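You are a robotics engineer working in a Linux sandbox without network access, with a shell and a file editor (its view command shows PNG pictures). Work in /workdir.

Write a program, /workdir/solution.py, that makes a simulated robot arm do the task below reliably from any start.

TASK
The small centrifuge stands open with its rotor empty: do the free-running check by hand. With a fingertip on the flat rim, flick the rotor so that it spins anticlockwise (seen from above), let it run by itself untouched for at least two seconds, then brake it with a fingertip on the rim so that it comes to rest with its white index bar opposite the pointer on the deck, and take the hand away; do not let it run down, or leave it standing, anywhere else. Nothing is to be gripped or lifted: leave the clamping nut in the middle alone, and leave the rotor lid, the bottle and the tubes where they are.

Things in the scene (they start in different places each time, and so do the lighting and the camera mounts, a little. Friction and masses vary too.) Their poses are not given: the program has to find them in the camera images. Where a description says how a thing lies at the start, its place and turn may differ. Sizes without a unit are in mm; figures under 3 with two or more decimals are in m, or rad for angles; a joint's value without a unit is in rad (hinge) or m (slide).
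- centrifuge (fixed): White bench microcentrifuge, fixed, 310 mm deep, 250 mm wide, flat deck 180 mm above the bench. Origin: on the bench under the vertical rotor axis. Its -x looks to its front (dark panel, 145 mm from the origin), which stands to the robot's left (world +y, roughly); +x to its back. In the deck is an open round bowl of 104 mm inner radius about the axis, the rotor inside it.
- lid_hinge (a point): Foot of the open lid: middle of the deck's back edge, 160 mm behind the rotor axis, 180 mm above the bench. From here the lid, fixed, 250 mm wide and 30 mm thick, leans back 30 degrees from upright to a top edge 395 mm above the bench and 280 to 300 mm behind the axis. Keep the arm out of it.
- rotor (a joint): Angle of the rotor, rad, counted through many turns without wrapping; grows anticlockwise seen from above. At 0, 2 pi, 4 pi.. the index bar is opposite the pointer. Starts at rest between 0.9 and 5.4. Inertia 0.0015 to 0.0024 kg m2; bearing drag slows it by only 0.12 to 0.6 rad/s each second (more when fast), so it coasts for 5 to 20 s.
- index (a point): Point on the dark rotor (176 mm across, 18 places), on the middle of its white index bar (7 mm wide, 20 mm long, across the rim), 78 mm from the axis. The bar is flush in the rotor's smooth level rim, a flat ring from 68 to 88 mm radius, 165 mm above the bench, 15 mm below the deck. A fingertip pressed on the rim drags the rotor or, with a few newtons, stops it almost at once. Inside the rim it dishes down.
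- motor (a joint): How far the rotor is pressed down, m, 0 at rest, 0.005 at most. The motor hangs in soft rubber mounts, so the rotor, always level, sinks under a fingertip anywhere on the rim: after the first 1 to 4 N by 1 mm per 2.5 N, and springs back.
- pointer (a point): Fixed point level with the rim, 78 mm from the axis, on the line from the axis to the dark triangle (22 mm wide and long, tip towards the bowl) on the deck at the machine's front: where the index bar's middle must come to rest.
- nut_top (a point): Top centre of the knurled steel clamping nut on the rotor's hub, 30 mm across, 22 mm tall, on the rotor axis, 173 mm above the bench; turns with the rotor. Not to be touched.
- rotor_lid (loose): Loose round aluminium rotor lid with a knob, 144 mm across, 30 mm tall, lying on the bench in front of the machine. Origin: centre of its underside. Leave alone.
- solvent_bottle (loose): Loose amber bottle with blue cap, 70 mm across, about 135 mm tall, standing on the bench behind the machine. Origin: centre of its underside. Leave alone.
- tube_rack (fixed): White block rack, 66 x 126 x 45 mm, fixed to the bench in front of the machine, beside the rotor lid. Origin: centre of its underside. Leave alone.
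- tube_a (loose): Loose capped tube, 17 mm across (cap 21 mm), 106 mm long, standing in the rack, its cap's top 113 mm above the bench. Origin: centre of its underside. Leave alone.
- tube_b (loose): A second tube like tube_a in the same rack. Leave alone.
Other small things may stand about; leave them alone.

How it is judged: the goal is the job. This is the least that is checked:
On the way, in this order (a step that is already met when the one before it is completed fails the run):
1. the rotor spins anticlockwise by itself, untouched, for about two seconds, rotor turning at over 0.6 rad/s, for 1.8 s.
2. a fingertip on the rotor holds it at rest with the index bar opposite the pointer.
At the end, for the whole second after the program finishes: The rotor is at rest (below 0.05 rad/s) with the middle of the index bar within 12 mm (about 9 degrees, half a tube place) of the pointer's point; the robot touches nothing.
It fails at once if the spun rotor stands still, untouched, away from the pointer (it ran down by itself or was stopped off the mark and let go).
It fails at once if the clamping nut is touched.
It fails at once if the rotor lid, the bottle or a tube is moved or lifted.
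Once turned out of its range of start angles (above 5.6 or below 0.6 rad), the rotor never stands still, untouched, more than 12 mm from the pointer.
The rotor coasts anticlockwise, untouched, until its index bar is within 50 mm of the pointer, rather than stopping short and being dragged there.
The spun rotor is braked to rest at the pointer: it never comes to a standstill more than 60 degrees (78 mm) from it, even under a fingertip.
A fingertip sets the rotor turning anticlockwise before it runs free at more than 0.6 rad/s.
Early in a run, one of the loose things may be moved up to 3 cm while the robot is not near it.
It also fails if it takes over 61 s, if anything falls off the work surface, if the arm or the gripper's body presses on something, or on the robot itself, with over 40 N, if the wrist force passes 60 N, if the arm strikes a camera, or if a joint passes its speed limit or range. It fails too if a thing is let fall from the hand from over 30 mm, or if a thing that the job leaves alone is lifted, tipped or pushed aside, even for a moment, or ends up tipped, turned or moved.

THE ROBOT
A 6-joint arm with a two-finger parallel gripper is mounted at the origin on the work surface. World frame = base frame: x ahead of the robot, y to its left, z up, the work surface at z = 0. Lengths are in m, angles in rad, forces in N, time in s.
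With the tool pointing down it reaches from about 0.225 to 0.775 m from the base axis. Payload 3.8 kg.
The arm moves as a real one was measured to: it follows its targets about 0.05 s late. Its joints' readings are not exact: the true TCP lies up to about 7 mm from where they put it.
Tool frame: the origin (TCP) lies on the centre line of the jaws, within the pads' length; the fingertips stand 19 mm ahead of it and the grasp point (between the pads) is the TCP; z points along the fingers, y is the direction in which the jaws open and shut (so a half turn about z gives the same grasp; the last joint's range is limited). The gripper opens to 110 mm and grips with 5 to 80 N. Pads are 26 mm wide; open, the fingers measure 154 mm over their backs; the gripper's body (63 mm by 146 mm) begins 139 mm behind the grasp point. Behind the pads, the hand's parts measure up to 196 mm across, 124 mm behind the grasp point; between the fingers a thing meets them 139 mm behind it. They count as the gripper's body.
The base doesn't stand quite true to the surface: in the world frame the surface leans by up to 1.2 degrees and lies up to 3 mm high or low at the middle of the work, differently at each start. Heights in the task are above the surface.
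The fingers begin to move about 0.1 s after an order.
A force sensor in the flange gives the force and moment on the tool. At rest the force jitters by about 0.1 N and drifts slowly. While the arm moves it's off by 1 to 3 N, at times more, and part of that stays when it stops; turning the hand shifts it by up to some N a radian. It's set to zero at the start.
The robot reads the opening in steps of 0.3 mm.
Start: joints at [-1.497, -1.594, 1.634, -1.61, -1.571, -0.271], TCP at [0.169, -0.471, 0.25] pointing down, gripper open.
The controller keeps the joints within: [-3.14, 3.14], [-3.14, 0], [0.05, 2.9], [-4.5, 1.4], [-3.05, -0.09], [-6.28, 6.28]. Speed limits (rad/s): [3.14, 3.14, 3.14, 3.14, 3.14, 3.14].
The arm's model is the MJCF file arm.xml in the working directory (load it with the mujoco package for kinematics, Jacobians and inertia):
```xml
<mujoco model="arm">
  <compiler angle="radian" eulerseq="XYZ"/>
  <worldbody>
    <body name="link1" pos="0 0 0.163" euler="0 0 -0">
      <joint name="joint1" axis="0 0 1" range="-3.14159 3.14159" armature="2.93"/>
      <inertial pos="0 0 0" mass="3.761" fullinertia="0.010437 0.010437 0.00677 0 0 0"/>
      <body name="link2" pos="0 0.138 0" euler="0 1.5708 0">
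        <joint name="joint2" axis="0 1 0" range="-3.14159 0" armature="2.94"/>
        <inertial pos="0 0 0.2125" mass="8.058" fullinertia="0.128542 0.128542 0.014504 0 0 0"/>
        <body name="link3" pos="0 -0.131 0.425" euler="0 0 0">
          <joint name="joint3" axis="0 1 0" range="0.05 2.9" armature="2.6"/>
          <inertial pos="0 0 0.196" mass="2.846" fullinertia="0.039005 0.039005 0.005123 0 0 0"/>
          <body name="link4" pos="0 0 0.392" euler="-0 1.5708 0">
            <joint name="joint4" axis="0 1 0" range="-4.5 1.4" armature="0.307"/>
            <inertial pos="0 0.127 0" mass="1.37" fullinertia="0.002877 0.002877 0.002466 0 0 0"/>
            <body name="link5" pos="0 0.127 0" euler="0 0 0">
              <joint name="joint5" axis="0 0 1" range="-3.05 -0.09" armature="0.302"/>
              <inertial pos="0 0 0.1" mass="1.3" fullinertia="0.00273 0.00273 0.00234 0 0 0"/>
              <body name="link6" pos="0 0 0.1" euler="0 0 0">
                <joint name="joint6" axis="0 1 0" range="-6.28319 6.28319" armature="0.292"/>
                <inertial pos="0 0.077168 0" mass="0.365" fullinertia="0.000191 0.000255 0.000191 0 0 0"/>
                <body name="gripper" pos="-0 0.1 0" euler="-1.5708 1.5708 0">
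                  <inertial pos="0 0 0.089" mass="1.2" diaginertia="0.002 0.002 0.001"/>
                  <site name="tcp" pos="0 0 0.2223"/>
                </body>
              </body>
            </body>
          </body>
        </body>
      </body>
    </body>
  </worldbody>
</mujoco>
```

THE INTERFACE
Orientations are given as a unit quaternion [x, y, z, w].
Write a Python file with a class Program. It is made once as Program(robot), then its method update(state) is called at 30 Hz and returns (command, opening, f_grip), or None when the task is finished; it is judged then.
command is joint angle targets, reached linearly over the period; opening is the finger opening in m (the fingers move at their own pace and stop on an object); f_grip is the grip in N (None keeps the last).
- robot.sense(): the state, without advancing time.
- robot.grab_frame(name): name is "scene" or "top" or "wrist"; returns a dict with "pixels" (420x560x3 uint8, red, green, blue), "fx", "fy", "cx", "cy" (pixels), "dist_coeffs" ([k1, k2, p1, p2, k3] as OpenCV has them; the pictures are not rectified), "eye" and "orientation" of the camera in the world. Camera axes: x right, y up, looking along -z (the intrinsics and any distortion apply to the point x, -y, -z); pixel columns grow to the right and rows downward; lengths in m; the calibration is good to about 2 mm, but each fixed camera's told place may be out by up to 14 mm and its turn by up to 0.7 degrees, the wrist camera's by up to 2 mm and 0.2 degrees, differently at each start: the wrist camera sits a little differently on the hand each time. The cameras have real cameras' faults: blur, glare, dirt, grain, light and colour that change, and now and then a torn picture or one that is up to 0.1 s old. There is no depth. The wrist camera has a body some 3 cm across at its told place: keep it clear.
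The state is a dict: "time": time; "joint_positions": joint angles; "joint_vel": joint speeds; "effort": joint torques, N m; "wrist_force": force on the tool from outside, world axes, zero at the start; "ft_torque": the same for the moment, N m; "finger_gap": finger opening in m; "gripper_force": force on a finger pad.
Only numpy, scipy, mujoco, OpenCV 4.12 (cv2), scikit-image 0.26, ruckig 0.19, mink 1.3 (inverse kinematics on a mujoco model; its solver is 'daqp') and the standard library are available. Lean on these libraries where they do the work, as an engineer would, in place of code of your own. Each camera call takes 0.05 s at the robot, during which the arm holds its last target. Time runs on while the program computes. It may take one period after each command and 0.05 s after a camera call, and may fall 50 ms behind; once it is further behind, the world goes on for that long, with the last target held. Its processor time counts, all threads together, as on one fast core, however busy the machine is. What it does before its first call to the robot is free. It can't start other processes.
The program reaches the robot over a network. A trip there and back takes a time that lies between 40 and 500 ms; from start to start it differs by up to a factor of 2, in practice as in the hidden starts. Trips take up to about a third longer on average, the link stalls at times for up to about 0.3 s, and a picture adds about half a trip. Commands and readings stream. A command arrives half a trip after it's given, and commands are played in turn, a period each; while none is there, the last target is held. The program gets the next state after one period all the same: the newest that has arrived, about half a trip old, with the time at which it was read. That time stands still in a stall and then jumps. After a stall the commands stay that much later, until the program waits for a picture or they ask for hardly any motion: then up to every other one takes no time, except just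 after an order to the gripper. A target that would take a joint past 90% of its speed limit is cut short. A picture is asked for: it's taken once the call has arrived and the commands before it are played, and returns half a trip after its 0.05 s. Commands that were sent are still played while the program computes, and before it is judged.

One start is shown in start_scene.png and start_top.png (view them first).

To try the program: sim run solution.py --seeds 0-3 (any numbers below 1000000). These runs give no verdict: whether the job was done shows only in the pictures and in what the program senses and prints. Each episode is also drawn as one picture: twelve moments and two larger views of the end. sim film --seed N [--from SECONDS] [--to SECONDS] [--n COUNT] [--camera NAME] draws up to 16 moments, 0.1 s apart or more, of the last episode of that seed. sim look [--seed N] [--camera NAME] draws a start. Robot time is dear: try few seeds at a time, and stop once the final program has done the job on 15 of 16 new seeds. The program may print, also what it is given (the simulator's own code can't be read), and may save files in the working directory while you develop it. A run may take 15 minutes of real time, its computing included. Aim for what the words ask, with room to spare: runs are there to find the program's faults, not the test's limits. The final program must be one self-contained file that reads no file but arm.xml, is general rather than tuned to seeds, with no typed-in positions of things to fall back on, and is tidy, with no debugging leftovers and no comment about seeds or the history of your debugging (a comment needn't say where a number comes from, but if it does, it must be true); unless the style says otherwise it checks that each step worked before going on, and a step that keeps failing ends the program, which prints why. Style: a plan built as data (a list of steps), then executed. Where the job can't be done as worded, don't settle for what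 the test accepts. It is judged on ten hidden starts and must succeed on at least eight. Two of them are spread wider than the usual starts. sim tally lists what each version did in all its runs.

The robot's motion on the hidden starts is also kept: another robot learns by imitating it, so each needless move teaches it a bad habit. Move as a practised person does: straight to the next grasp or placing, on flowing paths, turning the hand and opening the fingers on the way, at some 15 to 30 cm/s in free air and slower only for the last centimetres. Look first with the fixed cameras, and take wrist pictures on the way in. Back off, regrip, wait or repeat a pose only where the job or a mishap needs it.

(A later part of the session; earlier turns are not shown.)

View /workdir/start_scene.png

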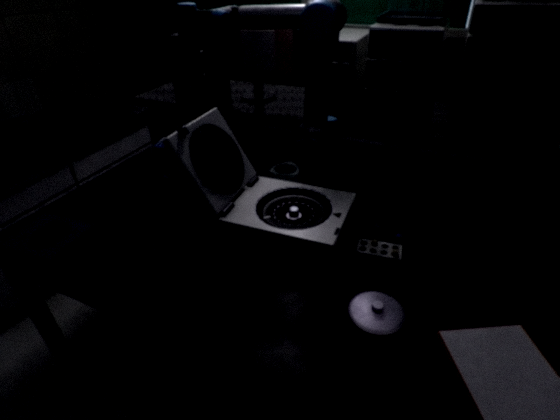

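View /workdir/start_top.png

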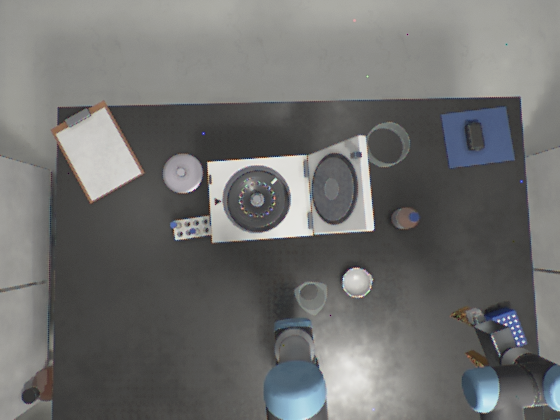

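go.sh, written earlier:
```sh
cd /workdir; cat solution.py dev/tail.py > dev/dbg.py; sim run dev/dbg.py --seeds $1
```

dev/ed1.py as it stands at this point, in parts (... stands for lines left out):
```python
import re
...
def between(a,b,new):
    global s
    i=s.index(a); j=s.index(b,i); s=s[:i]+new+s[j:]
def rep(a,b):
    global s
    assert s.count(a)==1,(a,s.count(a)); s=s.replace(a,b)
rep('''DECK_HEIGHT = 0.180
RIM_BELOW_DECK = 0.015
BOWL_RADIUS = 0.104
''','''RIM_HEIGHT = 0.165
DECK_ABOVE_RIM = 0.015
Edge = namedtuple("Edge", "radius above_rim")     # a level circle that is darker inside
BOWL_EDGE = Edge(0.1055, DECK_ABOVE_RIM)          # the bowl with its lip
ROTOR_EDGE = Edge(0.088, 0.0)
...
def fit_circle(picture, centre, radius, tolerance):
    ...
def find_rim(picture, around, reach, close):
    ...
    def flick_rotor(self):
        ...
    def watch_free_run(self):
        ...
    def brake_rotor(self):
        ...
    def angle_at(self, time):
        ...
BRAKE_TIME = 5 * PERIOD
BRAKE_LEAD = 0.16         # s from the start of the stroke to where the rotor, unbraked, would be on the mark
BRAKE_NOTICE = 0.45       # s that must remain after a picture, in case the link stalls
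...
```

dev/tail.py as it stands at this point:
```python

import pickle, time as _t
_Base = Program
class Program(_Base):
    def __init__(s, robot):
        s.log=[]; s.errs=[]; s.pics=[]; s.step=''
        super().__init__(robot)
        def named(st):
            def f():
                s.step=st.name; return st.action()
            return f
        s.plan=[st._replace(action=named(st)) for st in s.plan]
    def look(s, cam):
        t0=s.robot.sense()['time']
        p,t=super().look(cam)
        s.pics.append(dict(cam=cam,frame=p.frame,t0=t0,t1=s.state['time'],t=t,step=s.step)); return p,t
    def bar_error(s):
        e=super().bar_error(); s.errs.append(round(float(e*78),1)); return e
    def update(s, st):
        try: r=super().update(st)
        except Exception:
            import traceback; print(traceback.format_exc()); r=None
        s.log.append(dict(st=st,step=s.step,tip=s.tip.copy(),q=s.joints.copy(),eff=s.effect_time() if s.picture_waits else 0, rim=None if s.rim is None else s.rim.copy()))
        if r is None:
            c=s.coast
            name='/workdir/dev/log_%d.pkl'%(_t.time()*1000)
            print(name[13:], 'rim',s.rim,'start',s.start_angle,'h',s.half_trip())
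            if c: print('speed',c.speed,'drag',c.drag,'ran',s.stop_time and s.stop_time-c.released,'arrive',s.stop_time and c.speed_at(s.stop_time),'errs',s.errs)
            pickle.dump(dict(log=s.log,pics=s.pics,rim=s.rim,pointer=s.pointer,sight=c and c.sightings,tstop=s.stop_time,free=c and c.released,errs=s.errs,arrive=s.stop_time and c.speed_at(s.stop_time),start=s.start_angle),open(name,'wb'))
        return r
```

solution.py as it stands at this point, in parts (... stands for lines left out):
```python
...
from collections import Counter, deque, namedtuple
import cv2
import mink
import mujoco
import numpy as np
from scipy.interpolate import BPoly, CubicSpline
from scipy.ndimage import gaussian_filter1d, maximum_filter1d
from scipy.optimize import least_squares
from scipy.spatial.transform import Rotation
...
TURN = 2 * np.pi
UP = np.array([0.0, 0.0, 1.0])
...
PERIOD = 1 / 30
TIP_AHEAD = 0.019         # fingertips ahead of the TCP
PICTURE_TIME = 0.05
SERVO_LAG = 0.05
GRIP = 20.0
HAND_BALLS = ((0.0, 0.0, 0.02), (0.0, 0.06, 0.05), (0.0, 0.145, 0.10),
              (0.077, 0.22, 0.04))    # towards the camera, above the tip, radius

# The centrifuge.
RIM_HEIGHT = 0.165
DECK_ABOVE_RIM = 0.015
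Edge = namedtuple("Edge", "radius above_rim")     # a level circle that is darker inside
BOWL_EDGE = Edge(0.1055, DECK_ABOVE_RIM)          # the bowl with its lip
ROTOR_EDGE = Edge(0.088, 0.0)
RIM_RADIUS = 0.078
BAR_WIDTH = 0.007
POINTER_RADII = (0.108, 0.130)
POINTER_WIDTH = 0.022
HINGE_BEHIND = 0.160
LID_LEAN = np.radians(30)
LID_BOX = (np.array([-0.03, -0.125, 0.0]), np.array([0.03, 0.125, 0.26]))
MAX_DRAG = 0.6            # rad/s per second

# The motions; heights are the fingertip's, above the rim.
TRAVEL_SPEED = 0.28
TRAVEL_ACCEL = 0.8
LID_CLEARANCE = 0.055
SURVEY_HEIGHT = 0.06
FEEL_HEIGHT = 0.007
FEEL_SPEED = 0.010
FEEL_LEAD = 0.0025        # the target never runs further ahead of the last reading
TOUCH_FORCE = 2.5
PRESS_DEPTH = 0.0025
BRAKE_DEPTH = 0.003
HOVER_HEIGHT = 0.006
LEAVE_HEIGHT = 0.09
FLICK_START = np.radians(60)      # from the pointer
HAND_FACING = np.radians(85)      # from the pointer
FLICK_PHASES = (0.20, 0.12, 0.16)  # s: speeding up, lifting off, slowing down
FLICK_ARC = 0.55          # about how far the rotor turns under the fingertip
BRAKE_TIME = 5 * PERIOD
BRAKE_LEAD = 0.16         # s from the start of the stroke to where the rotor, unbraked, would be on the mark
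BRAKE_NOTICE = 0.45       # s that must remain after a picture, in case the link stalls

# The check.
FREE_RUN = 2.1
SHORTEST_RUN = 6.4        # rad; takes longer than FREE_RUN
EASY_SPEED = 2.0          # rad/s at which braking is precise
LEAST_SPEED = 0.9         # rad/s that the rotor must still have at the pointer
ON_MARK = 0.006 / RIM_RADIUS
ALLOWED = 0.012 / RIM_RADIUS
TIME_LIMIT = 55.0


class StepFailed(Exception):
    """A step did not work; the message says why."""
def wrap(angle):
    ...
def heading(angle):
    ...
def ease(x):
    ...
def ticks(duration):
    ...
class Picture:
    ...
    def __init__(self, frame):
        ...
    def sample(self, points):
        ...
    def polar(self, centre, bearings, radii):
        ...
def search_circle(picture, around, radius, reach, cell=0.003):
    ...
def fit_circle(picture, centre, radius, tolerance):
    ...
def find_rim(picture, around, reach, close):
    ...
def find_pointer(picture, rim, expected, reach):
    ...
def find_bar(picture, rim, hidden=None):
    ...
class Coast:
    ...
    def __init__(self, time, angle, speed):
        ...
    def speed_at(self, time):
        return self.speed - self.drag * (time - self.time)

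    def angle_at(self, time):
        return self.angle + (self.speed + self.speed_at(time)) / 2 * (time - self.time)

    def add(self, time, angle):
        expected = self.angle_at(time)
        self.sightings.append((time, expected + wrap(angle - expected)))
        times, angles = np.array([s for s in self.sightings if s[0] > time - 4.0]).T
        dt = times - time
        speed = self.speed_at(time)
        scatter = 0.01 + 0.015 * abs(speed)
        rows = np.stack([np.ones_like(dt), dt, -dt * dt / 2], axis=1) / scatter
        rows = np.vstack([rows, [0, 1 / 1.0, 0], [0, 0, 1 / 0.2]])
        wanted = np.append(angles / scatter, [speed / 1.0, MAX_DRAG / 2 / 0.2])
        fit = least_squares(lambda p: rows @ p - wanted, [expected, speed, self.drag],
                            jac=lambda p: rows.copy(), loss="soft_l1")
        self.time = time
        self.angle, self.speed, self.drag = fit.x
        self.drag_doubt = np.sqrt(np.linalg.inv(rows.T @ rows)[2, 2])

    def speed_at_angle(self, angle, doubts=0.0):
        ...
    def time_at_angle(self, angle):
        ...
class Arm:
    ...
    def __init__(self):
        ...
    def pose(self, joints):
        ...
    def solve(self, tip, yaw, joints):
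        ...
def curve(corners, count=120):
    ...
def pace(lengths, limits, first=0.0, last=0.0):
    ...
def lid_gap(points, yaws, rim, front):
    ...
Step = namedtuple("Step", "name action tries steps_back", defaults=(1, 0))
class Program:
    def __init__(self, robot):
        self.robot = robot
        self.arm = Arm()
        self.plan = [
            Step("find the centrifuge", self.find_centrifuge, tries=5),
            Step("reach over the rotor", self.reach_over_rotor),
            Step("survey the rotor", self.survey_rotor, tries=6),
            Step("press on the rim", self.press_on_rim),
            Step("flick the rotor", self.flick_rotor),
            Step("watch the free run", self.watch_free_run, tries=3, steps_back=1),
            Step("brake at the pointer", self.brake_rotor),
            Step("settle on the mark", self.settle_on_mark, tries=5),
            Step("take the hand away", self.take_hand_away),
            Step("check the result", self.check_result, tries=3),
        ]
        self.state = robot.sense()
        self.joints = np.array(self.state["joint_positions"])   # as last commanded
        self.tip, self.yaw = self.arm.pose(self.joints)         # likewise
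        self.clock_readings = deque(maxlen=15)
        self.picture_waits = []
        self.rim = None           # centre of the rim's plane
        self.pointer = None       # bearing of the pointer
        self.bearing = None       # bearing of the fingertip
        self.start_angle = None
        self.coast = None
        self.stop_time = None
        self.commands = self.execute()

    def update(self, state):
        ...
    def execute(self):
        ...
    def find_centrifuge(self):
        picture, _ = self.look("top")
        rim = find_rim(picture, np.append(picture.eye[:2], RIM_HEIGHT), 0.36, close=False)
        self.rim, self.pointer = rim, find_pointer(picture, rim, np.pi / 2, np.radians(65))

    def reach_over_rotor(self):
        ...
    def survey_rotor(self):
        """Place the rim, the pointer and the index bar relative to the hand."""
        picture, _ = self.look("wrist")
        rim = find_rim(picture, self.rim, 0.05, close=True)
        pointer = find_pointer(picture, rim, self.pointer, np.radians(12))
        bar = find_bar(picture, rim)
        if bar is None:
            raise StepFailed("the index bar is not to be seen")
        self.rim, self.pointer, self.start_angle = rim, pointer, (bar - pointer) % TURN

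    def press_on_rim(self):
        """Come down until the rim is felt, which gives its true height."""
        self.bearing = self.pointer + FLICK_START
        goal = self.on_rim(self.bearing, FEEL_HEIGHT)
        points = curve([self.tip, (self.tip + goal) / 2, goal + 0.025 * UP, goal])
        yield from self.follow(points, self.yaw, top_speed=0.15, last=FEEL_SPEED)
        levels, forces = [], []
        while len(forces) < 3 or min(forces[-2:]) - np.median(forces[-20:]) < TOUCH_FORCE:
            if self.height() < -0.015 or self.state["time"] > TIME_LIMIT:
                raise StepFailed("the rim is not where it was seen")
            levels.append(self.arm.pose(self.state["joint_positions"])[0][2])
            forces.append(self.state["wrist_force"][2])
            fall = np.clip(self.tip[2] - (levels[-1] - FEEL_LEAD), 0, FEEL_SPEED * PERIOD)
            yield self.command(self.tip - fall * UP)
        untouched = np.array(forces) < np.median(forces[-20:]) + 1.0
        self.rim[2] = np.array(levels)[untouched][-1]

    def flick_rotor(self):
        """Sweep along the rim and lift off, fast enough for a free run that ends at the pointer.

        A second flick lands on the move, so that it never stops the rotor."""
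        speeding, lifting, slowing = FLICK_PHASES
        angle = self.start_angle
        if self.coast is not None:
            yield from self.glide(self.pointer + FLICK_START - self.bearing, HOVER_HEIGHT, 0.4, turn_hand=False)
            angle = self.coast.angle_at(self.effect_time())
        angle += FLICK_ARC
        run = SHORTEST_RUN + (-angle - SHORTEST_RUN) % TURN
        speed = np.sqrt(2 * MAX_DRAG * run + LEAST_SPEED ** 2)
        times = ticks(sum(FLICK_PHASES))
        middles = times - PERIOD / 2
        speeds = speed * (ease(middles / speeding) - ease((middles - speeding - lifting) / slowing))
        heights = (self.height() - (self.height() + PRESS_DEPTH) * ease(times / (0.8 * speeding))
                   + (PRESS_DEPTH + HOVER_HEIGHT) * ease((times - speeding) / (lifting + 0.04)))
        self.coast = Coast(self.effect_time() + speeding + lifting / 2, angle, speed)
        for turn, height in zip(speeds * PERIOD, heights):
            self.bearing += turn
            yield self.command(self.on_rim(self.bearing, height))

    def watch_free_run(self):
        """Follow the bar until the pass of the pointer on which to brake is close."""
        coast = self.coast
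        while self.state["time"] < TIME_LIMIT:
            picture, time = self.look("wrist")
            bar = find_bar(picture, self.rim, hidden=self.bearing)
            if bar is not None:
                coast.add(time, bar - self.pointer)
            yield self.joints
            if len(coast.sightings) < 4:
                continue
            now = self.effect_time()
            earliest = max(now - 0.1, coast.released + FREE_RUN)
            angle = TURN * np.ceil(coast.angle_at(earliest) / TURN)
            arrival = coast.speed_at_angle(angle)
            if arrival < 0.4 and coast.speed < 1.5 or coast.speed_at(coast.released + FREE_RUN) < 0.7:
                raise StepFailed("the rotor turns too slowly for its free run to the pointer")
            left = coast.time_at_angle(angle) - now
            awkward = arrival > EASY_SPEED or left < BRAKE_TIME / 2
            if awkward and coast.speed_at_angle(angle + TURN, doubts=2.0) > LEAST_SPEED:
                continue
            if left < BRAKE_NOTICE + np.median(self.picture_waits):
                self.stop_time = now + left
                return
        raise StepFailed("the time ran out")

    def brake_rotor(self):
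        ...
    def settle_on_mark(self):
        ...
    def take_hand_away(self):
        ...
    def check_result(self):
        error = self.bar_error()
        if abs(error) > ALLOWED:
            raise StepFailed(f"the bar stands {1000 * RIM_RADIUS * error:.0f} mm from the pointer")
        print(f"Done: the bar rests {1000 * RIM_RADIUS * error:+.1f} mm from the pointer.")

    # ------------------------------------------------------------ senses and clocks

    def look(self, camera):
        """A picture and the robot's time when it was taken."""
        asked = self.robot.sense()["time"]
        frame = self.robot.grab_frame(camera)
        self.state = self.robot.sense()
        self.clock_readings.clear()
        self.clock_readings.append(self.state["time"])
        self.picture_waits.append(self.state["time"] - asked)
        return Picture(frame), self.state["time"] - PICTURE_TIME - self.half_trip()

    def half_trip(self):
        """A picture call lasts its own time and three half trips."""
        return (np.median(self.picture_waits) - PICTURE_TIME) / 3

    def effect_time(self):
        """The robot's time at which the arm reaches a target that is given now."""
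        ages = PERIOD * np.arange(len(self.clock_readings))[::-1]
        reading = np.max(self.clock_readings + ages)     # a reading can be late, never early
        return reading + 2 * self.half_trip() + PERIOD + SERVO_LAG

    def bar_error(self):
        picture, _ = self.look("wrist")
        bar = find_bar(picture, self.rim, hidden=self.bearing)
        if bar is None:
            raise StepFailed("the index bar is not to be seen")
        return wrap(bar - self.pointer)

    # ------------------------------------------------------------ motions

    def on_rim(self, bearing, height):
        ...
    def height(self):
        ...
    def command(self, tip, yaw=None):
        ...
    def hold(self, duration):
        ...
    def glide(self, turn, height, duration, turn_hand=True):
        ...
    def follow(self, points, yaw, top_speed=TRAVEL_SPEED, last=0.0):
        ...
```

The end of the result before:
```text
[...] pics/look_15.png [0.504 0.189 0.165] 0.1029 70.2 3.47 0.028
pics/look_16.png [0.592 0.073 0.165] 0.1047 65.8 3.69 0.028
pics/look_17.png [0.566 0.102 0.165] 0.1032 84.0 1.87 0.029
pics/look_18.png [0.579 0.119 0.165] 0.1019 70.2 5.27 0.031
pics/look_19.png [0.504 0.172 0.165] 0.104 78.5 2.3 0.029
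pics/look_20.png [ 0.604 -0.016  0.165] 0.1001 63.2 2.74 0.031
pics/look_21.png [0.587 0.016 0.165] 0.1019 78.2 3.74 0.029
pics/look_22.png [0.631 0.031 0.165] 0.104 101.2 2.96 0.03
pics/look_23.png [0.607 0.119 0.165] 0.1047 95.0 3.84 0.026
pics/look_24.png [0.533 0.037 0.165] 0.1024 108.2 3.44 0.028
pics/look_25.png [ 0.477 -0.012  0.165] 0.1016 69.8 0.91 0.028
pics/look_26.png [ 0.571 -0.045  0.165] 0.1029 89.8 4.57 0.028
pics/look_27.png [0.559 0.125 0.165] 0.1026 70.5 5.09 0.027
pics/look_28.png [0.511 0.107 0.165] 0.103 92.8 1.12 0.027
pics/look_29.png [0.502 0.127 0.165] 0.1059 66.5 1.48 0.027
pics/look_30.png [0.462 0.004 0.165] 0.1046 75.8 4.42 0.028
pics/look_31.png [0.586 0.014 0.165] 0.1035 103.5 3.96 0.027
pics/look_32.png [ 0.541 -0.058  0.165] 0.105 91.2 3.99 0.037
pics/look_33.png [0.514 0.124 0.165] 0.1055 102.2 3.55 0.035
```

```bash
cd /workdir; sh dev/go.sh 1,11,18,25 || true
```

```text
seed 1: ran (12.39 s, 0.06 s of it while the program computed)
  peaks (forces smoothed over 0.04 s; joint_speed as a share of its limit): {'wrist_N': 6.91, 'joint_speed': 0.3}
  printed:
    Done: the bar rests -0.8 mm from the pointer.
    log_1799218288274.pkl rim [0.49215522 0.22545815 0.17097137] start 2.3160615401769666 h 0.04305000000000012
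    speed 2.309687685543227 drag 0.4884036004456067 ran 3.4630141496426496 arrive 1.983687651629384 errs [14.5, -0.6, -0.8]
seed 11: ran (12.13 s)
  peaks (forces smoothed over 0.04 s; joint_speed as a share of its limit): {'wrist_N': 6.54, 'joint_speed': 0.22}
  printed:
    Done: the bar rests +1.2 mm from the pointer.
    log_1799218283556.pkl rim [ 0.6023474  -0.03805164  0.16720363] start 1.5591468046745756 h 0.03889999999999958
    speed 2.652658669171448 drag 0.4344929511004185 ran 3.370432315018272 arrive 2.2664817766841123 errs [1.5, 1.2]
seed 18: ran (12.84 s)
  peaks (forces smoothed over 0.04 s; joint_speed as a share of its limit): {'wrist_N': 7.17, 'joint_speed': 0.24}
  printed:
    Done: the bar rests -0.2 mm from the pointer.
    log_1799218285630.pkl rim [0.57162595 0.09218132 0.17151466] start 5.250066990562382 h 0.04723333333333333
    speed 2.4099327089079683 drag 0.24224300586987438 ran 2.599936194046946 arrive 2.202281311288447 errs [-12.8, 0.0, -0.2]
seed 25: ran (12.96 s)
  peaks (forces smoothed over 0.04 s; joint_speed as a share of its limit): {'wrist_N': 7.56, 'joint_speed': 0.25}
  printed:
    Done: the bar rests -1.0 mm from the pointer.
    log_1799218286583.pkl rim [ 0.46789088 -0.03417352  0.17136348] start 0.9062825910748871 h 0.03613333333333344
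    speed 2.4124156141203463 drag 0.48572074600249754 ran 3.7536388281514936 arrive 2.0320450289786143 errs [17.6, -0.7, -1.0]
seed 1 drawn, picture: /workdir/pics/film_7_1.png
seed 11 drawn, picture: /workdir/pics/film_7_11.png
seed 18 drawn, picture: /workdir/pics/film_7_18.png
seed 25 drawn, picture: /workdir/pics/film_7_25.png
4 run
```

```bash
cd /workdir; cat > dev/tim.py <<'E'
import sys,pickle,glob; sys.path.insert(0,'.')
from solution import *
np.set_printoptions(precision=3,suppress=True,linewidth=220)
arm=Arm()
for p in sorted(glob.glob('dev/log_*.pkl'))[int(sys.argv[1]):]:
    L=pickle.load(open(p,'rb')); rim=L['rim']; print('==',p,L.get('errs'),L.get('arrive'))
    W=[q for q in L['pics'] if q['step'].startswith('watch')]
    S=np.array(L['sight']); d={q['t']:q for q in W}
    t0=np.array([d[t]['t0'] for t in S[:,0]]); t1=np.array([d[t]['t1'] for t in S[:,0]]); h=(np.median(t1-t0)-.05)/3
    print('n',len(W),len(S),'wait',(t1-t0))
    for nm,t in (('ret',t1-.05-h),('ask',t0+2*h),('mid',(t1-.05+t0+h)/2)):
        c=np.polyfit(t-L['free'],S[:,1],2); r=1e3*(S[:,1]-np.polyval(c,t-L['free']))/np.polyval(np.polyder(c),t-L['free'])
        print(nm,c*[-2,1,1],r.round(0),'rms %.1f'%r.std(),'tstop-> %.3f'%wrap(np.polyval(c,L['tstop']-L['free'])))
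    B=[e for e in L['log'] if e['step'].startswith('brake')]
    z=np.array([arm.pose(e['st']['joint_positions'])[0][2]-rim[2] for e in B]); t=np.array([e['st']['time'] for e in B]); F=np.array([e['st']['wrist_force'][2] for e in B])
    k=np.argmax(z<0); tc=np.interp(0,-z[k-1:k+1],t[k-1:k+1]); print('touch - tstop %.3f'%(tc-L['tstop']),'last sight %.2f'%(S[-1,0]-tc),'Fend %.1f z %.1f'%(F[-1]-F[0],z[-1]*1e3))
    e=[e for e in L['log'] if e['step'].startswith('flick')]; print('flick F',np.round([x['st']['wrist_force'][2] for x in e],1),'seen-felt %.1f'%(1e3*([x['rim'] for x in L['log'] if x['step'].startswith('press')][0][2]-rim[2])))
    tt=np.array([e['st']['time'] for e in L['log']]); print('stalls',[(round(a,2),round(b,2)) for a,b,e in zip(tt[1:],np.diff(tt),L['log']) if b>.075 and e['step'][:5] in('reach','press','flick','brake','take ')])
E
python dev/tim.py 0
```

```text
== dev/log_1799218077335.pkl None None
n 11 10 wait [0.175 0.158 0.158 0.15  0.175 0.175 0.15  0.158 0.158 0.167]
ret [0.474 3.803 3.079] [ -3.   2.   2.   4.  -3. -13.  14.   3. -11.   6.] rms 7.6 tstop-> -0.049
ask [0.437 3.751 3.12 ] [  5.  -5.  -3.  -8.  11.   2.   4.   0. -15.   9.] rms 7.5 tstop-> 0.008
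mid [0.456 3.778 3.099] [  1.  -1.  -1.  -2.   4.  -6.   9.   2. -13.   7.] rms 6.0 tstop-> -0.021
touch - tstop 0.010 last sight -0.96 Fend 7.1 z -2.1
flick F [ 5.9  5.7  6.1  6.4  6.4  6.9  6.6  6.9  6.9  7.6  4.6  1.2 -0.1  0.2  1.8] seen-felt 4.9
stalls [(np.float64(0.64), np.float64(0.64)), (np.float64(2.87), np.float64(0.17)), (np.float64(4.46), np.float64(0.28)), (np.float64(11.23), np.float64(0.2))]
== dev/log_1799218283556.pkl [1.5, 1.2] 2.2664817766841123
n 13 11 wait [0.183 0.167 0.15  0.15  0.175 0.175 0.158 0.175 0.167 0.167 0.167]
ret [0.459 3.767 2.439] [-4. -1.  6.  3. -4.  6. -1. -8. -1.  2.  1.] rms 4.1 tstop-> -0.039
ask [0.432 3.731 2.455] [ 10.  -3. -11. -13.   6.  17.  -6.   3.  -1.   1.  -2.] rms 8.4 tstop-> 0.009
mid [0.446 3.75  2.446] [ 3. -2. -3. -5.  1. 12. -3. -3. -1.  1. -0.] rms 4.3 tstop-> -0.016
touch - tstop -0.062 last sight -0.83 Fend 6.9 z -2.6
flick F [ 3.8  4.4  5.   5.3  5.7  5.8  4.6  4.9  5.2  5.6  3.2  1.4 -0.2  0.8  2.2] seen-felt -2.2
stalls [(np.float64(0.15), np.float64(0.15)), (np.float64(0.48), np.float64(0.13)), (np.float64(4.14), np.float64(0.43)), (np.float64(9.71), np.float64(0.22))]
== dev/log_1799218285630.pkl [-12.8, 0.0, -0.2] 2.202281311288447
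n 8 7 wait [0.192 0.175 0.217 0.225 0.192 0.183 0.183]
ret [0.187 2.778 6.038] [ -7.   6.  11. -17.   3.   3.   1.] rms 8.6 tstop-> 0.062
ask [0.419 2.986 5.993] [  1. -16.  22.  -1.  -9.  -6.   9.] rms 11.5 tstop-> -0.227
mid [0.306 2.884 6.015] [-3. -5. 16. -9. -3. -2.  5.] rms 7.7 tstop-> -0.085
touch - tstop -0.047 last sight -0.81 Fend 6.1 z -2.7
flick F [ 4.8  5.1  5.9  6.3  6.4  6.5  6.2  5.9  6.2  5.8  4.5  3.5 -0.3 -0.6  0.4] seen-felt 0.3
stalls [(np.float64(0.18), np.float64(0.18)), (np.float64(2.53), np.float64(0.23)), (np.float64(4.43), np.float64(0.38)), (np.float64(9.07), np.float64(0.08)), (np.float64(10.36), np.float64(0.25))]
== dev/log_1799218286583.pkl [17.6, -0.7, -1.0] 2.0320450289786143
n 14 12 wait [0.167 0.142 0.15  0.158 0.167 0.15  0.175 0.3   0.15  0.15  0.15  0.333]
ret [0.544 3.89  1.491] [  -2.    7.    5.   -4.    2.   16.    6. -132.   45.   58.   77.  -80.] rms 54.6 tstop-> -0.304
ask [0.456 3.834 1.521] [ 6. -9. -3. -4.  7.  2. 12. -6. -5. -5. -1.  6.] rms 6.3 tstop-> 0.138
mid [0.487 3.843 1.516] [  1.  -1.   2.  -3.   6.  10.  11. -67.  20.  26.  36. -41.] rms 27.2 tstop-> -0.058
touch - tstop -0.049 last sight -0.73 Fend 7.7 z -2.6
flick F [ 5.   5.4  6.6  6.9  7.   7.2  6.8  5.5  5.2  6.1  2.5  0.2 -1.2  1.4  2.1] seen-felt -2.5
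stalls [(np.float64(0.15), np.float64(0.15)), (np.float64(3.83), np.float64(0.21)), (np.float64(10.51), np.float64(0.22))]
== dev/log_1799218288274.pkl [14.5, -0.6, -0.8] 1.983687651629384
n 13 12 wait [0.217 0.175 0.167 0.175 0.15  0.183 0.175 0.167 0.2   0.192 0.183 0.2  ]
ret [0.516 3.717 2.747] [ -9.  -2.   7. -11.  29.   2.  -1.   4. -31. -12.   0.  23.] rms 15.2 tstop-> -0.039
ask [0.402 3.554 2.831] [ 13. -14.  -7. -12.   8.  16.   6.  -0.  -7.  -4. -11.  13.] rms 10.2 tstop-> 0.162
mid [0.46  3.637 2.788] [  2.  -8.   0. -11.  19.   9.   2.   2. -19.  -8.  -6.  18.] rms 10.8 tstop-> 0.060
touch - tstop -0.044 last sight -0.62 Fend 5.3 z -2.7
flick F [ 4.   4.3  5.1  5.3  5.8  5.9  6.1  6.1  5.3  5.7  4.8  2.1 -1.1 -0.3 -0.7] seen-felt -3.6
stalls [(np.float64(0.23), np.float64(0.23)), (np.float64(3.58), np.float64(0.23)), (np.float64(9.92), np.float64(0.22))]
```

```bash
cd /workdir; cat > dev/ed2.py <<'E'
exec(open('dev/ed1.py').read().split("rep('''DECK_HEIGHT")[0])
between('    def look(self','    def bar_error','''    def look(self, camera):
        """A picture and the robot's time when it was taken; None for the time if the link stalled."""
        asked = self.clock()
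        frame = self.robot.grab_frame(camera)
        self.state = self.robot.sense()
        self.clock_readings.clear()
        self.clock_readings.append(self.state["time"])
        self.picture_waits.append(self.state["time"] - asked)
        stalled = abs(self.picture_waits[-1] - np.median(self.picture_waits)) > 0.07
        return Picture(frame), None if stalled else asked + self.round_trip()

    def clock(self):
        """The time that a reading arriving now would bear; a single one can be late, never early."""
        return np.max(self.clock_readings + PERIOD * np.arange(len(self.clock_readings))[::-1])

    def round_trip(self):
        """A picture call lasts its own time and a trip and a half."""
        return (np.median(self.picture_waits) - PICTURE_TIME) / 1.5

    def effect_time(self):
        """The robot's time at which the arm reaches a target that is given now."""
        return self.clock() + self.round_trip() + PERIOD + SERVO_LAG

''')
rep('''            if bar is not None:
                coast.add''','''            if bar is not None and time is not None:
                coast.add''')
rep('BRAKE_LEAD = 0.16 ','BRAKE_LEAD = 0.18 ')
rep('BRAKE_NOTICE = 0.45 ','BRAKE_NOTICE = 0.25 ')
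rep('Edge(0.1055, DECK_ABOVE_RIM)  ','Edge(0.105, DECK_ABOVE_RIM)   ')
rep('FEEL_HEIGHT = 0.007','FEEL_HEIGHT = 0.008')
rep('ON_MARK = 0.006','ON_MARK = 0.007')
rep('''np.radians(65))
''','''np.radians(65))
        self.bar = find_bar(picture, rim)
''')
between('        bar = find_bar(picture, rim)\n        if bar is None','    def press_on','''        bar = find_bar(picture, rim)
        if bar is None and self.bar is None:
            raise StepFailed("the index bar is not to be seen")
        self.rim, self.pointer, self.bar = rim, pointer, self.bar if bar is None else bar

''')
rep('        self.start_angle = None\n','        self.bar = None           # bearing of the index bar before the flick\n')
rep('angle = self.start_angle','angle = self.bar - self.pointer')
rep('''        return self.speed - self.drag * (time - self.time)

    def angle_at(self, time):
        return self.angle + (self.speed + self.speed_at(time)) / 2 * (time - self.time)
''','''        return max(self.speed - self.drag * (time - self.time), 0.0)

    def angle_at(self, time):
        return self.angle + (self.speed + self.speed_at(time)) / 2 * (time - self.time)
''')
rep("scatter = 0.01 + 0.015 * abs(speed)","scatter = 0.01 + 0.01 * speed")
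open('solution.py','w').write(s)
s=open('dev/tail.py').read()
s=s.replace('s.start_angle','(s.bar-s.pointer)%TURN').replace('s.half_trip()','s.round_trip()/2').replace("t0=s.robot.sense()['time']","t0=s.clock()")
open('dev/tail.py','w').write(s)
E
python dev/ed2.py; sh dev/go.sh 100-105; python dev/tim.py 5
```

```text
seed 100: ran (11.53 s)
  peaks (forces smoothed over 0.04 s; joint_speed as a share of its limit): {'wrist_N': 6.9, 'joint_speed': 0.22}
  printed:
    Done: the bar rests -7.7 mm from the pointer.
    log_1799218408237.pkl rim [ 0.57496162 -0.02639919  0.16911608] start 5.280587844901407 h 0.04444444444444438
    speed 2.3291559133080626 drag 0.3292479528460517 ran 2.6622174789405895 arrive 2.102316610444662 errs [-5.7, -7.7]
seed 101: ran (12.77 s)
  peaks (forces smoothed over 0.04 s; joint_speed as a share of its limit): {'wrist_N': 8.33, 'joint_speed': 0.23}
  printed:
    Done: the bar rests -1.8 mm from the pointer.
    log_1799218410001.pkl rim [0.6370149  0.12393024 0.16750567] start 2.228057972732899 h 0.04860555555555537
    speed 2.809583701870586 drag 0.36022881901165255 ran 3.0930497660318244 arrive 2.5843267018110296 errs [-14.0, -0.1, -1.8]
seed 102: ran (12.87 s)
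  peaks (forces smoothed over 0.04 s; joint_speed as a share of its limit): {'wrist_N': 7.08, 'joint_speed': 0.25}
  printed:
    Done: the bar rests -0.8 mm from the pointer.
    log_1799218408675.pkl rim [0.52679632 0.05316775 0.16777594] start 3.982953579899776 h 0.06108888888888906
    speed 2.1399629504552364 drag 0.4733210228021005 ran 3.1290027270841705 arrive 1.8257238326306537 errs [19.0, -0.3, -0.8]
seed 103: ran (11.68 s)
  peaks (forces smoothed over 0.04 s; joint_speed as a share of its limit): {'wrist_N': 7.93, 'joint_speed': 0.23}
  printed:
    Done: the bar rests -7.1 mm from the pointer.
    log_1799218408644.pkl rim [ 0.55411226 -0.05221572  0.16634046] start 4.7469844570994955 h 0.04166666666666691
    speed 2.2446394024113707 drag 0.27394210094311733 ran 2.96460886263079 arrive 2.0971100218024388 errs [-6.0, -7.1]
seed 104: ran (11.6 s)
  peaks (forces smoothed over 0.04 s; joint_speed as a share of its limit): {'wrist_N': 6.84, 'joint_speed': 0.23}
  printed:
    Done: the bar rests -1.5 mm from the pointer.
    log_1799218423052.pkl rim [0.6578199  0.13251619 0.1702206 ] start 2.593362622681463 h 0.03333333333333345
    speed 2.3077804566242537 drag 0.4214617024195227 ran 3.3401304297061403 arrive 2.0958239073373313 errs [-1.1, -1.5]
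seed 105: ran (12.77 s)
  peaks (forces smoothed over 0.04 s; joint_speed as a share of its limit): {'wrist_N': 7.56, 'joint_speed': 0.26}
  printed:
    Done: the bar rests -4.3 mm from the pointer.
    log_1799218425158.pkl rim [0.54870675 0.15331067 0.17274324] start 2.6697908692828713 h 0.05553333333333323
    speed 2.261086046705309 drag 0.4271443721062871 ran 3.477018630613328 arrive 1.932020302618731 errs [-1.7, -4.3]
seed 100 drawn, picture: /workdir/pics/film_13_100.png
seed 101 drawn, picture: /workdir/pics/film_13_101.png
seed 102 drawn, picture: /workdir/pics/film_13_102.png
seed 103 drawn, picture: /workdir/pics/film_13_103.png
seed 104 drawn, picture: /workdir/pics/film_13_104.png
seed 105 drawn, picture: /workdir/pics/film_13_105.png
6 run
== dev/log_1799218408237.pkl [-5.7, -7.7] 2.102316610444662
n 9 8 wait [0.2   0.183 0.192 0.2   0.183 0.167 0.208 0.175]
ret [ 0.348  3.019 -0.521] [ 3. -2. -2. -6.  1. 15. -9.  0.] rms 6.8 tstop-> 0.001
ask [ 0.335  2.989 -0.494] [  8. -11.  -1.   6.  -2.  -4.  14.  -9.] rms 8.2 tstop-> -0.007
mid [ 0.34   3.002 -0.507] [ 5. -7. -2.  0. -1.  5.  2. -5.] rms 4.1 tstop-> -0.000
touch - tstop -0.059 last sight -0.63 Fend 5.8 z -2.8
flick F [5.  5.9 5.8 6.9 7.2 6.7 7.1 6.6 6.4 5.4 5.8 4.3 0.9 0.7 1. ] seen-felt -0.9
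stalls [(np.float64(0.18), np.float64(0.18)), (np.float64(2.26), np.float64(0.1)), (np.float64(3.93), np.float64(0.23)), (np.float64(9.04), np.float64(0.22))]
== dev/log_1799218408644.pkl [-6.0, -7.1] 2.0971100218024388
n 11 9 wait [0.375 0.175 0.183 0.183 0.175 0.192 0.175 0.15  0.158]
ret [0.424 3.226 4.839] [ -1.  -3.   5.   4.   7. -15.  -6.   5.   3.] rms 6.4 tstop-> -0.027
ask [-0.011  2.456  5.46 ] [ 37. -73. -21.  23.  29.  27.  15. -12. -24.] rms 33.6 tstop-> 0.220
mid [0.188 2.807 5.178] [ 20. -39.  -9.  14.  18.   7.   5.  -4. -12.] rms 17.3 tstop-> 0.109
touch - tstop -0.072 last sight -0.47 Fend 6.1 z -2.6
flick F [4.4 5.  5.3 5.6 5.9 5.7 6.  6.  6.  6.  6.  6.  6.  4.5 5.1] seen-felt -0.0
stalls [(np.float64(0.17), np.float64(0.17)), (np.float64(0.98), np.float64(0.22)), (np.float64(3.72), np.float64(0.38)), (np.float64(4.26), np.float64(0.09)), (np.float64(5.84), np.float64(0.23)), (np.float64(9.24), np.float64(0.25))]
== dev/log_1799218408675.pkl [19.0, -0.3, -0.8] 1.8257238326306537
n 9 7 wait [0.25  0.258 0.225 0.2   0.233 0.2   0.217]
ret [0.566 3.484 4.406] [  1.  -0. -11.   6.  -7.  28. -18.] rms 13.6 tstop-> -0.031
ask [0.509 3.349 4.536] [ -6.  10.  -8. -12.  12.  16. -12.] rms 11.4 tstop-> -0.044
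mid [0.536 3.414 4.472] [ -2.   5.  -9.  -3.   3.  22. -15.] rms 11.0 tstop-> -0.036
touch - tstop -0.051 last sight -0.61 Fend 5.4 z -2.9
flick F [ 4.3  4.9  5.6  5.9  6.9  6.6  6.3  6.4  6.   6.2  6.   4.1  1.2 -1.4 -0. ] seen-felt -4.4
stalls [(np.float64(0.21), np.float64(0.21)), (np.float64(3.93), np.float64(0.23)), (np.float64(4.23), np.float64(0.12)), (np.float64(10.32), np.float64(0.28))]
== dev/log_1799218410001.pkl [-14.0, -0.1, -1.8] 2.5843267018110296
n 11 10 wait [0.208 0.183 0.2   0.192 0.2   0.175 0.192 0.208 0.192 0.208]
ret [0.448 3.816 2.785] [  3.  -2.  -2.   0. -15.  19.  -2.  -2.   4.  -2.] rms 7.9 tstop-> -0.118
ask [0.372 3.72  2.823] [ 10. -16.   4.   1.  -5.   5.  -2.  10.  -5.  -2.] rms 7.4 tstop-> -0.014
mid [0.41  3.769 2.804] [  6.  -9.   1.   0. -10.  12.  -2.   4.  -1.  -2.] rms 6.2 tstop-> -0.067
Traceback (most recent call last):
  File "/workdir/dev/tim.py", line 16, in <module>
    k=np.argmax(z<0); tc=np.interp(0,-z[k-1:k+1],t[k-1:k+1]); print('touch - tstop %.3f'%(tc-L['tstop']),'last sight %.2f'%(S[-1,0]-tc),'Fend %.1f z %.1f'%(F[-1]-F[0],z[-1]*1e3))
                         ~~~~~~~~~^^^^^^^^^^^^^^^^^^^^^^^^^^
ValueError: array of sample points is empty
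```

```bash
cd /workdir; cat > dev/br.py <<'E'
import sys,pickle,glob; sys.path.insert(0,'.')
from solution import *
np.set_printoptions(precision=2,suppress=True,linewidth=220)
arm=Arm()
for p in sorted(glob.glob('dev/log_*.pkl'))[int(sys.argv[1]):]:
    L=pickle.load(open(p,'rb')); rim=L['rim']; print('==',p,L.get('errs'),L.get('arrive'),'tstop %.3f'%L['tstop'])
    B=[e for e in L['log'] if e['step'].startswith('brake')]
    print(' '.join('%.0f:%.1f/%.1f(%.1f)'%(1e3*(e['st']['time']-L['tstop']),1e3*(arm.pose(e['st']['joint_positions'])[0][2]-rim[2]),1e3*(e['tip'][2]-rim[2]),e['st']['wrist_force'][2]) for e in B))
    for q in L['pics']:
        if q['step'][:4] in('surv','sett','chec'):
            pic=Picture(q['frame']); r=find_rim(pic,rim,.02,True); a=find_pointer(pic,r,L['pointer'],.2); b=find_bar(pic,r)
            print('  ',q['step'][:6],(r-rim)*1e3,'ptr %.1f'%(78*(a-L['pointer'])),'own %.1f'%(78*wrap(b-a)),'old %.1f'%(78*wrap(find_bar(pic,rim)-L['pointer'])))
E
python dev/br.py 1
```

```text
== dev/log_1799218283556.pkl [1.5, 1.2] 2.2664817766841123 tstop 9.325
-767:6.0/6.0(0.4) -733:6.0/6.0(0.4) -700:6.0/6.0(0.4) -683:6.0/6.0(0.1) -633:6.0/6.0(0.7) -600:6.0/6.0(0.6) -567:6.0/6.0(0.4) -533:6.0/6.0(0.4) -508:6.0/6.0(0.3) -467:6.0/6.0(0.5) -433:6.0/6.0(0.5) -408:6.0/6.0(0.7) -367:6.0/6.0(0.4) -333:6.0/6.0(0.7) -300:6.0/5.6(0.5) -275:6.0/3.7(0.3) -233:6.0/1.1(0.6) -200:6.0/-1.4(0.8) -175:5.9/-2.9(1.2) -142:5.1/-3.0(2.3) -100:2.7/-3.0(1.9) -67:0.3/-3.0(-1.0) -42:-1.2/-3.0(3.7) -17:-2.0/-3.0(5.5) 17:-2.7/-3.0(6.0) 67:-2.8/-3.0(7.2) 100:-2.7/-3.0(7.1) 133:-2.6/-3.0(7.3)
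   survey [ 0.24  0.11 -1.07] ptr 0.3 own 121.3 old 121.2
   settle [-0.03  0.07  0.01] ptr 0.3 own 1.1 old 1.5
   check  [-1.04  0.55 -0.96] ptr -0.3 own 0.3 old 1.2
== dev/log_1799218285630.pkl [-12.8, 0.0, -0.2] 2.202281311288447 tstop 9.110
-727:6.0/6.0(0.1) -677:6.0/6.0(0.3) -652:6.0/6.0(0.2) -618:6.0/6.0(-0.0) -577:6.0/6.0(-0.0) -543:6.0/6.0(0.1) -510:6.1/6.0(0.5) -485:6.0/6.0(0.1) -443:6.0/6.0(0.5) -418:6.0/6.0(0.3) -385:6.0/6.0(0.2) -360:6.0/6.0(0.3) -310:6.0/5.3(0.2) -285:6.0/3.3(0.5) -243:6.0/0.6(-0.2) -227:6.0/-1.8(0.3) -202:6.0/-3.0(0.5) -152:5.8/-3.0(1.0) -127:5.1/-3.0(1.6) -127:5.1/-3.0(1.6) -43:-0.2/-3.0(-0.5) -10:-2.2/-3.0(3.6) 7:-2.6/-3.0(4.5) 48:-2.9/-3.0(6.0) 82:-2.8/-3.0(5.7) 98:-2.7/-3.0(6.2)
   survey [0.06 0.28 1.51] ptr 0.0 own -80.7 old -80.6
   settle [-0.85 -0.43  1.45] ptr 0.0 own -13.4 old -12.8
   settle [-0.58 -0.79  1.39] ptr 0.3 own -0.6 old 0.0
   check  [-1.65 -0.44  1.15] ptr -0.3 own -1.2 old -0.2
== dev/log_1799218286583.pkl [17.6, -0.7, -1.0] 2.0320450289786143 tstop 9.264
-664:6.0/6.0(1.1) -630:6.0/6.0(1.1) -597:6.0/6.0(1.3) -564:6.0/6.0(0.7) -530:6.0/6.0(1.1) -497:6.0/6.0(0.9) -464:6.0/6.0(1.2) -430:6.0/6.0(1.2) -405:6.0/6.0(1.2) -380:6.0/6.0(1.3) -330:6.0/6.0(0.8) -297:6.0/5.7(1.0) -264:6.0/3.9(1.0) -230:6.0/1.3(1.2) -197:6.0/-1.2(1.3) -164:5.9/-2.8(1.8) -130:5.1/-3.0(2.4) -97:3.4/-3.0(2.1) -64:1.0/-3.0(0.8) -30:-1.2/-3.0(6.7) 3:-2.4/-3.0(6.0) 28:-2.7/-3.0(7.8) 70:-2.7/-3.0(8.3) 103:-2.7/-3.0(8.8) 136:-2.6/-3.0(8.8)
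   survey [ 0.09  0.19 -1.32] ptr 0.0 own 70.7 old 70.4
   settle [-1.17 -0.7  -1.82] ptr 0.3 own 16.3 old 17.6
   settle [-0.56 -0.59 -1.9 ] ptr 0.3 own -1.2 old -0.7
   check  [-0.14  0.06 -1.8 ] ptr 0.0 own -1.0 old -1.0
== dev/log_1799218288274.pkl [14.5, -0.6, -0.8] 1.983687651629384 tstop 8.676
-543:6.0/6.0(0.3) -509:6.0/6.0(0.4) -493:6.0/6.0(0.4) -443:6.0/6.0(0.2) -401:6.0/6.0(0.2) -376:6.0/6.0(0.6) -343:6.0/6.0(0.5) -309:6.0/5.4(0.7) -276:6.0/3.4(0.5) -243:6.0/0.8(0.4) -201:6.0/-1.6(0.4) -176:6.0/-2.9(0.9) -151:5.8/-3.0(0.9) -109:4.4/-3.0(1.6) -84:3.0/-3.0(1.2) -43:-0.1/-3.0(0.0) -1:-2.3/-3.0(3.9) 24:-2.8/-3.0(4.2) 57:-2.9/-3.0(5.4) 91:-2.8/-3.0(5.9) 116:-2.7/-3.0(5.6)
   survey [-0.1   0.3  -2.35] ptr 0.0 own 180.6 old 180.2
   settle [-1.12 -1.75 -1.7 ] ptr -0.3 own 13.0 old 14.5
   settle [-0.84 -1.65 -1.33] ptr -0.7 own -1.4 old -0.6
   check  [-1.14 -0.25 -2.72] ptr 0.0 own -1.8 old -0.8
== dev/log_1799218408237.pkl [-5.7, -7.7] 2.102316610444662 tstop 8.694
-578:6.0/6.0(1.0) -536:6.0/6.0(1.1) -503:6.0/6.0(0.9) -469:6.0/6.0(1.2) -436:6.0/6.0(0.7) -403:6.0/6.0(0.9) -369:6.0/6.0(1.1) -336:6.0/5.8(0.9) -303:6.0/4.1(0.4) -269:6.0/1.5(0.8) -236:6.0/-1.0(0.5) -203:6.0/-2.7(0.9) -169:5.8/-3.0(1.7) -136:4.9/-3.0(2.4) -103:3.1/-3.0(1.3) -94:2.5/-3.0(1.3) -36:-1.6/-3.0(5.1) -11:-2.4/-3.0(4.9) 31:-2.8/-3.0(7.1) 64:-2.8/-3.0(6.9) 81:-2.8/-3.0(6.8)
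   survey [-0.01  0.03 -0.77] ptr 0.0 own -78.2 old -78.1
   settle [-0.85 -0.97 -0.61] ptr 0.0 own -6.1 old -5.7
   check  [-0.9  -0.16 -1.05] ptr 0.0 own -8.4 old -7.7
== dev/log_1799218408644.pkl [-6.0, -7.1] 2.0971100218024388 tstop 8.855
-438:6.0/6.0(-0.1) -405:6.0/6.0(-0.3) -355:6.0/6.0(0.1) -322:6.0/5.5(0.1) -288:6.0/3.5(-0.0) -255:6.0/0.8(-0.3) -230:6.0/-1.6(-0.1) -188:5.9/-2.9(0.3) -155:5.2/-3.0(1.6) -122:3.6/-3.0(1.4) -105:2.5/-3.0(0.9) -80:0.5/-3.0(-0.1) -38:-2.0/-3.0(4.0) 3:-2.8/-3.0(5.1) 37:-2.8/-3.0(5.9) 70:-2.8/-3.0(5.7) 103:-2.6/-3.0(6.1)
   survey [ 0.06 -0.03 -0.04] ptr 0.0 own -119.8 old -119.8
   settle [-1.29 -1.56  0.69] ptr 0.0 own -7.0 old -6.0
   check  [-1.5  -0.76  0.37] ptr 0.0 own -8.4 old -7.1
== dev/log_1799218408675.pkl [19.0, -0.3, -0.8] 1.8257238326306537 tstop 8.939
-531:6.0/6.0(-0.1) -481:6.0/6.0(-0.2) -456:6.0/6.0(-0.2) -422:6.0/6.0(-0.4) -389:6.0/6.0(-0.4) -364:6.0/5.1(-0.4) -306:6.0/2.9(0.1) -272:6.0/0.2(0.0) -247:6.0/-2.0(-0.2) -214:6.0/-3.0(-0.1) -181:6.0/-3.0(0.3) -156:5.7/-3.0(0.7) -122:4.6/-3.0(1.1) -72:1.3/-3.0(0.5) -56:0.3/-3.0(1.1) -14:-2.1/-3.0(3.9) 19:-2.8/-3.0(4.6) 53:-2.9/-3.0(5.5) 69:-2.9/-3.0(5.3)
   survey [ 0.16 -0.03 -4.33] ptr 0.0 own -179.5 old -178.6
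   settle [-0.15 -0.54 -3.46] ptr 0.7 own 18.1 old 19.0
   settle [ 0.03 -0.42 -3.41] ptr 0.3 own -0.6 old -0.3
   check  [-0.05 -0.24 -4.13] ptr 0.3 own -1.1 old -0.8
== dev/log_1799218410001.pkl [-14.0, -0.1, -1.8] 2.5843267018110296 tstop 8.961
-486:6.0/6.0(0.0) -461:6.0/6.0(0.4) -411:6.0/6.0(-0.4) -378:6.0/6.0(0.2) -345:6.0/5.8(0.1) -311:6.0/4.3(-0.1) -278:6.0/1.8(-0.2) -253:6.0/-0.8(0.0) -220:6.0/-2.6(-0.1) -178:5.8/-3.0(1.5) -145:4.7/-3.0(1.8) -120:3.4/-3.0(1.6) -120:3.4/-3.0(1.6) -120:3.4/-3.0(1.6) -120:3.4/-3.0(1.6) -120:3.4/-3.0(1.6) -120:3.4/-3.0(1.6) -120:3.4/-3.0(1.6)
   survey [ 0.01 -0.04  2.11] ptr 0.0 own 173.8 old 174.0
   settle [ 0.44 -1.05  1.26] ptr 1.0 own -15.0 old -14.0
   settle [ 0.81 -1.17  1.09] ptr 1.4 own -1.3 old -0.1
   check  [-0.11 -0.94  1.37] ptr 0.7 own -3.1 old -1.8
== dev/log_1799218423052.pkl [-1.1, -1.5] 2.0958239073373313 tstop 8.811
-395:6.0/6.0(-0.0) -345:6.0/6.0(0.5) -320:6.0/5.7(0.6) -286:6.0/3.9(0.4) -245:6.0/1.3(0.4) -220:6.0/-1.2(0.6) -178:5.6/-2.8(2.1) -145:4.4/-3.0(2.2) -120:2.9/-3.0(1.3) -86:0.4/-3.0(0.1) -53:-1.8/-3.0(3.5) -28:-2.6/-3.0(4.1) 14:-2.9/-3.0(5.8) 55:-2.7/-3.0(5.5) 80:-2.6/-3.0(5.7) 114:-2.6/-3.0(5.5)
   survey [ 0.06  0.04 -1.99] ptr 0.0 own 202.3 old 202.1
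   settle [-1.37 -0.88 -0.82] ptr -0.3 own -2.2 old -1.1
   check  [-1.15 -0.61 -1.22] ptr 0.0 own -2.7 old -1.5
== dev/log_1799218425158.pkl [-1.7, -4.3] 1.932020302618731 tstop 9.698
-640:6.0/6.0(-0.6) -606:6.0/6.0(-0.3) -565:6.0/6.0(-0.6) -531:6.0/6.0(0.1) -498:6.0/6.0(-0.0) -465:6.0/6.0(-0.4) -448:6.0/6.0(-0.4) -398:6.0/6.0(0.0) -373:6.0/5.9(-0.1) -340:6.0/4.5(-0.1) -298:6.0/2.1(-0.1) -265:6.0/-0.6(0.0) -231:6.0/-2.5(-0.3) -190:6.0/-3.0(-0.1) -165:5.7/-3.0(0.9) -140:4.9/-3.0(1.6) -98:2.3/-3.0(0.8) -73:0.4/-3.0(-0.7) -40:-1.7/-3.0(4.8) 2:-2.7/-3.0(6.5) 44:-2.8/-3.0(7.2) 69:-2.7/-3.0(7.6)
   survey [-0.   -0.02 -3.01] ptr 0.0 own 208.2 old 208.2
   settle [-2.28 -0.35 -2.79] ptr -0.3 own -3.4 old -1.7
   check  [-2.51 -0.1  -3.87] ptr -0.3 own -6.2 old -4.3
```

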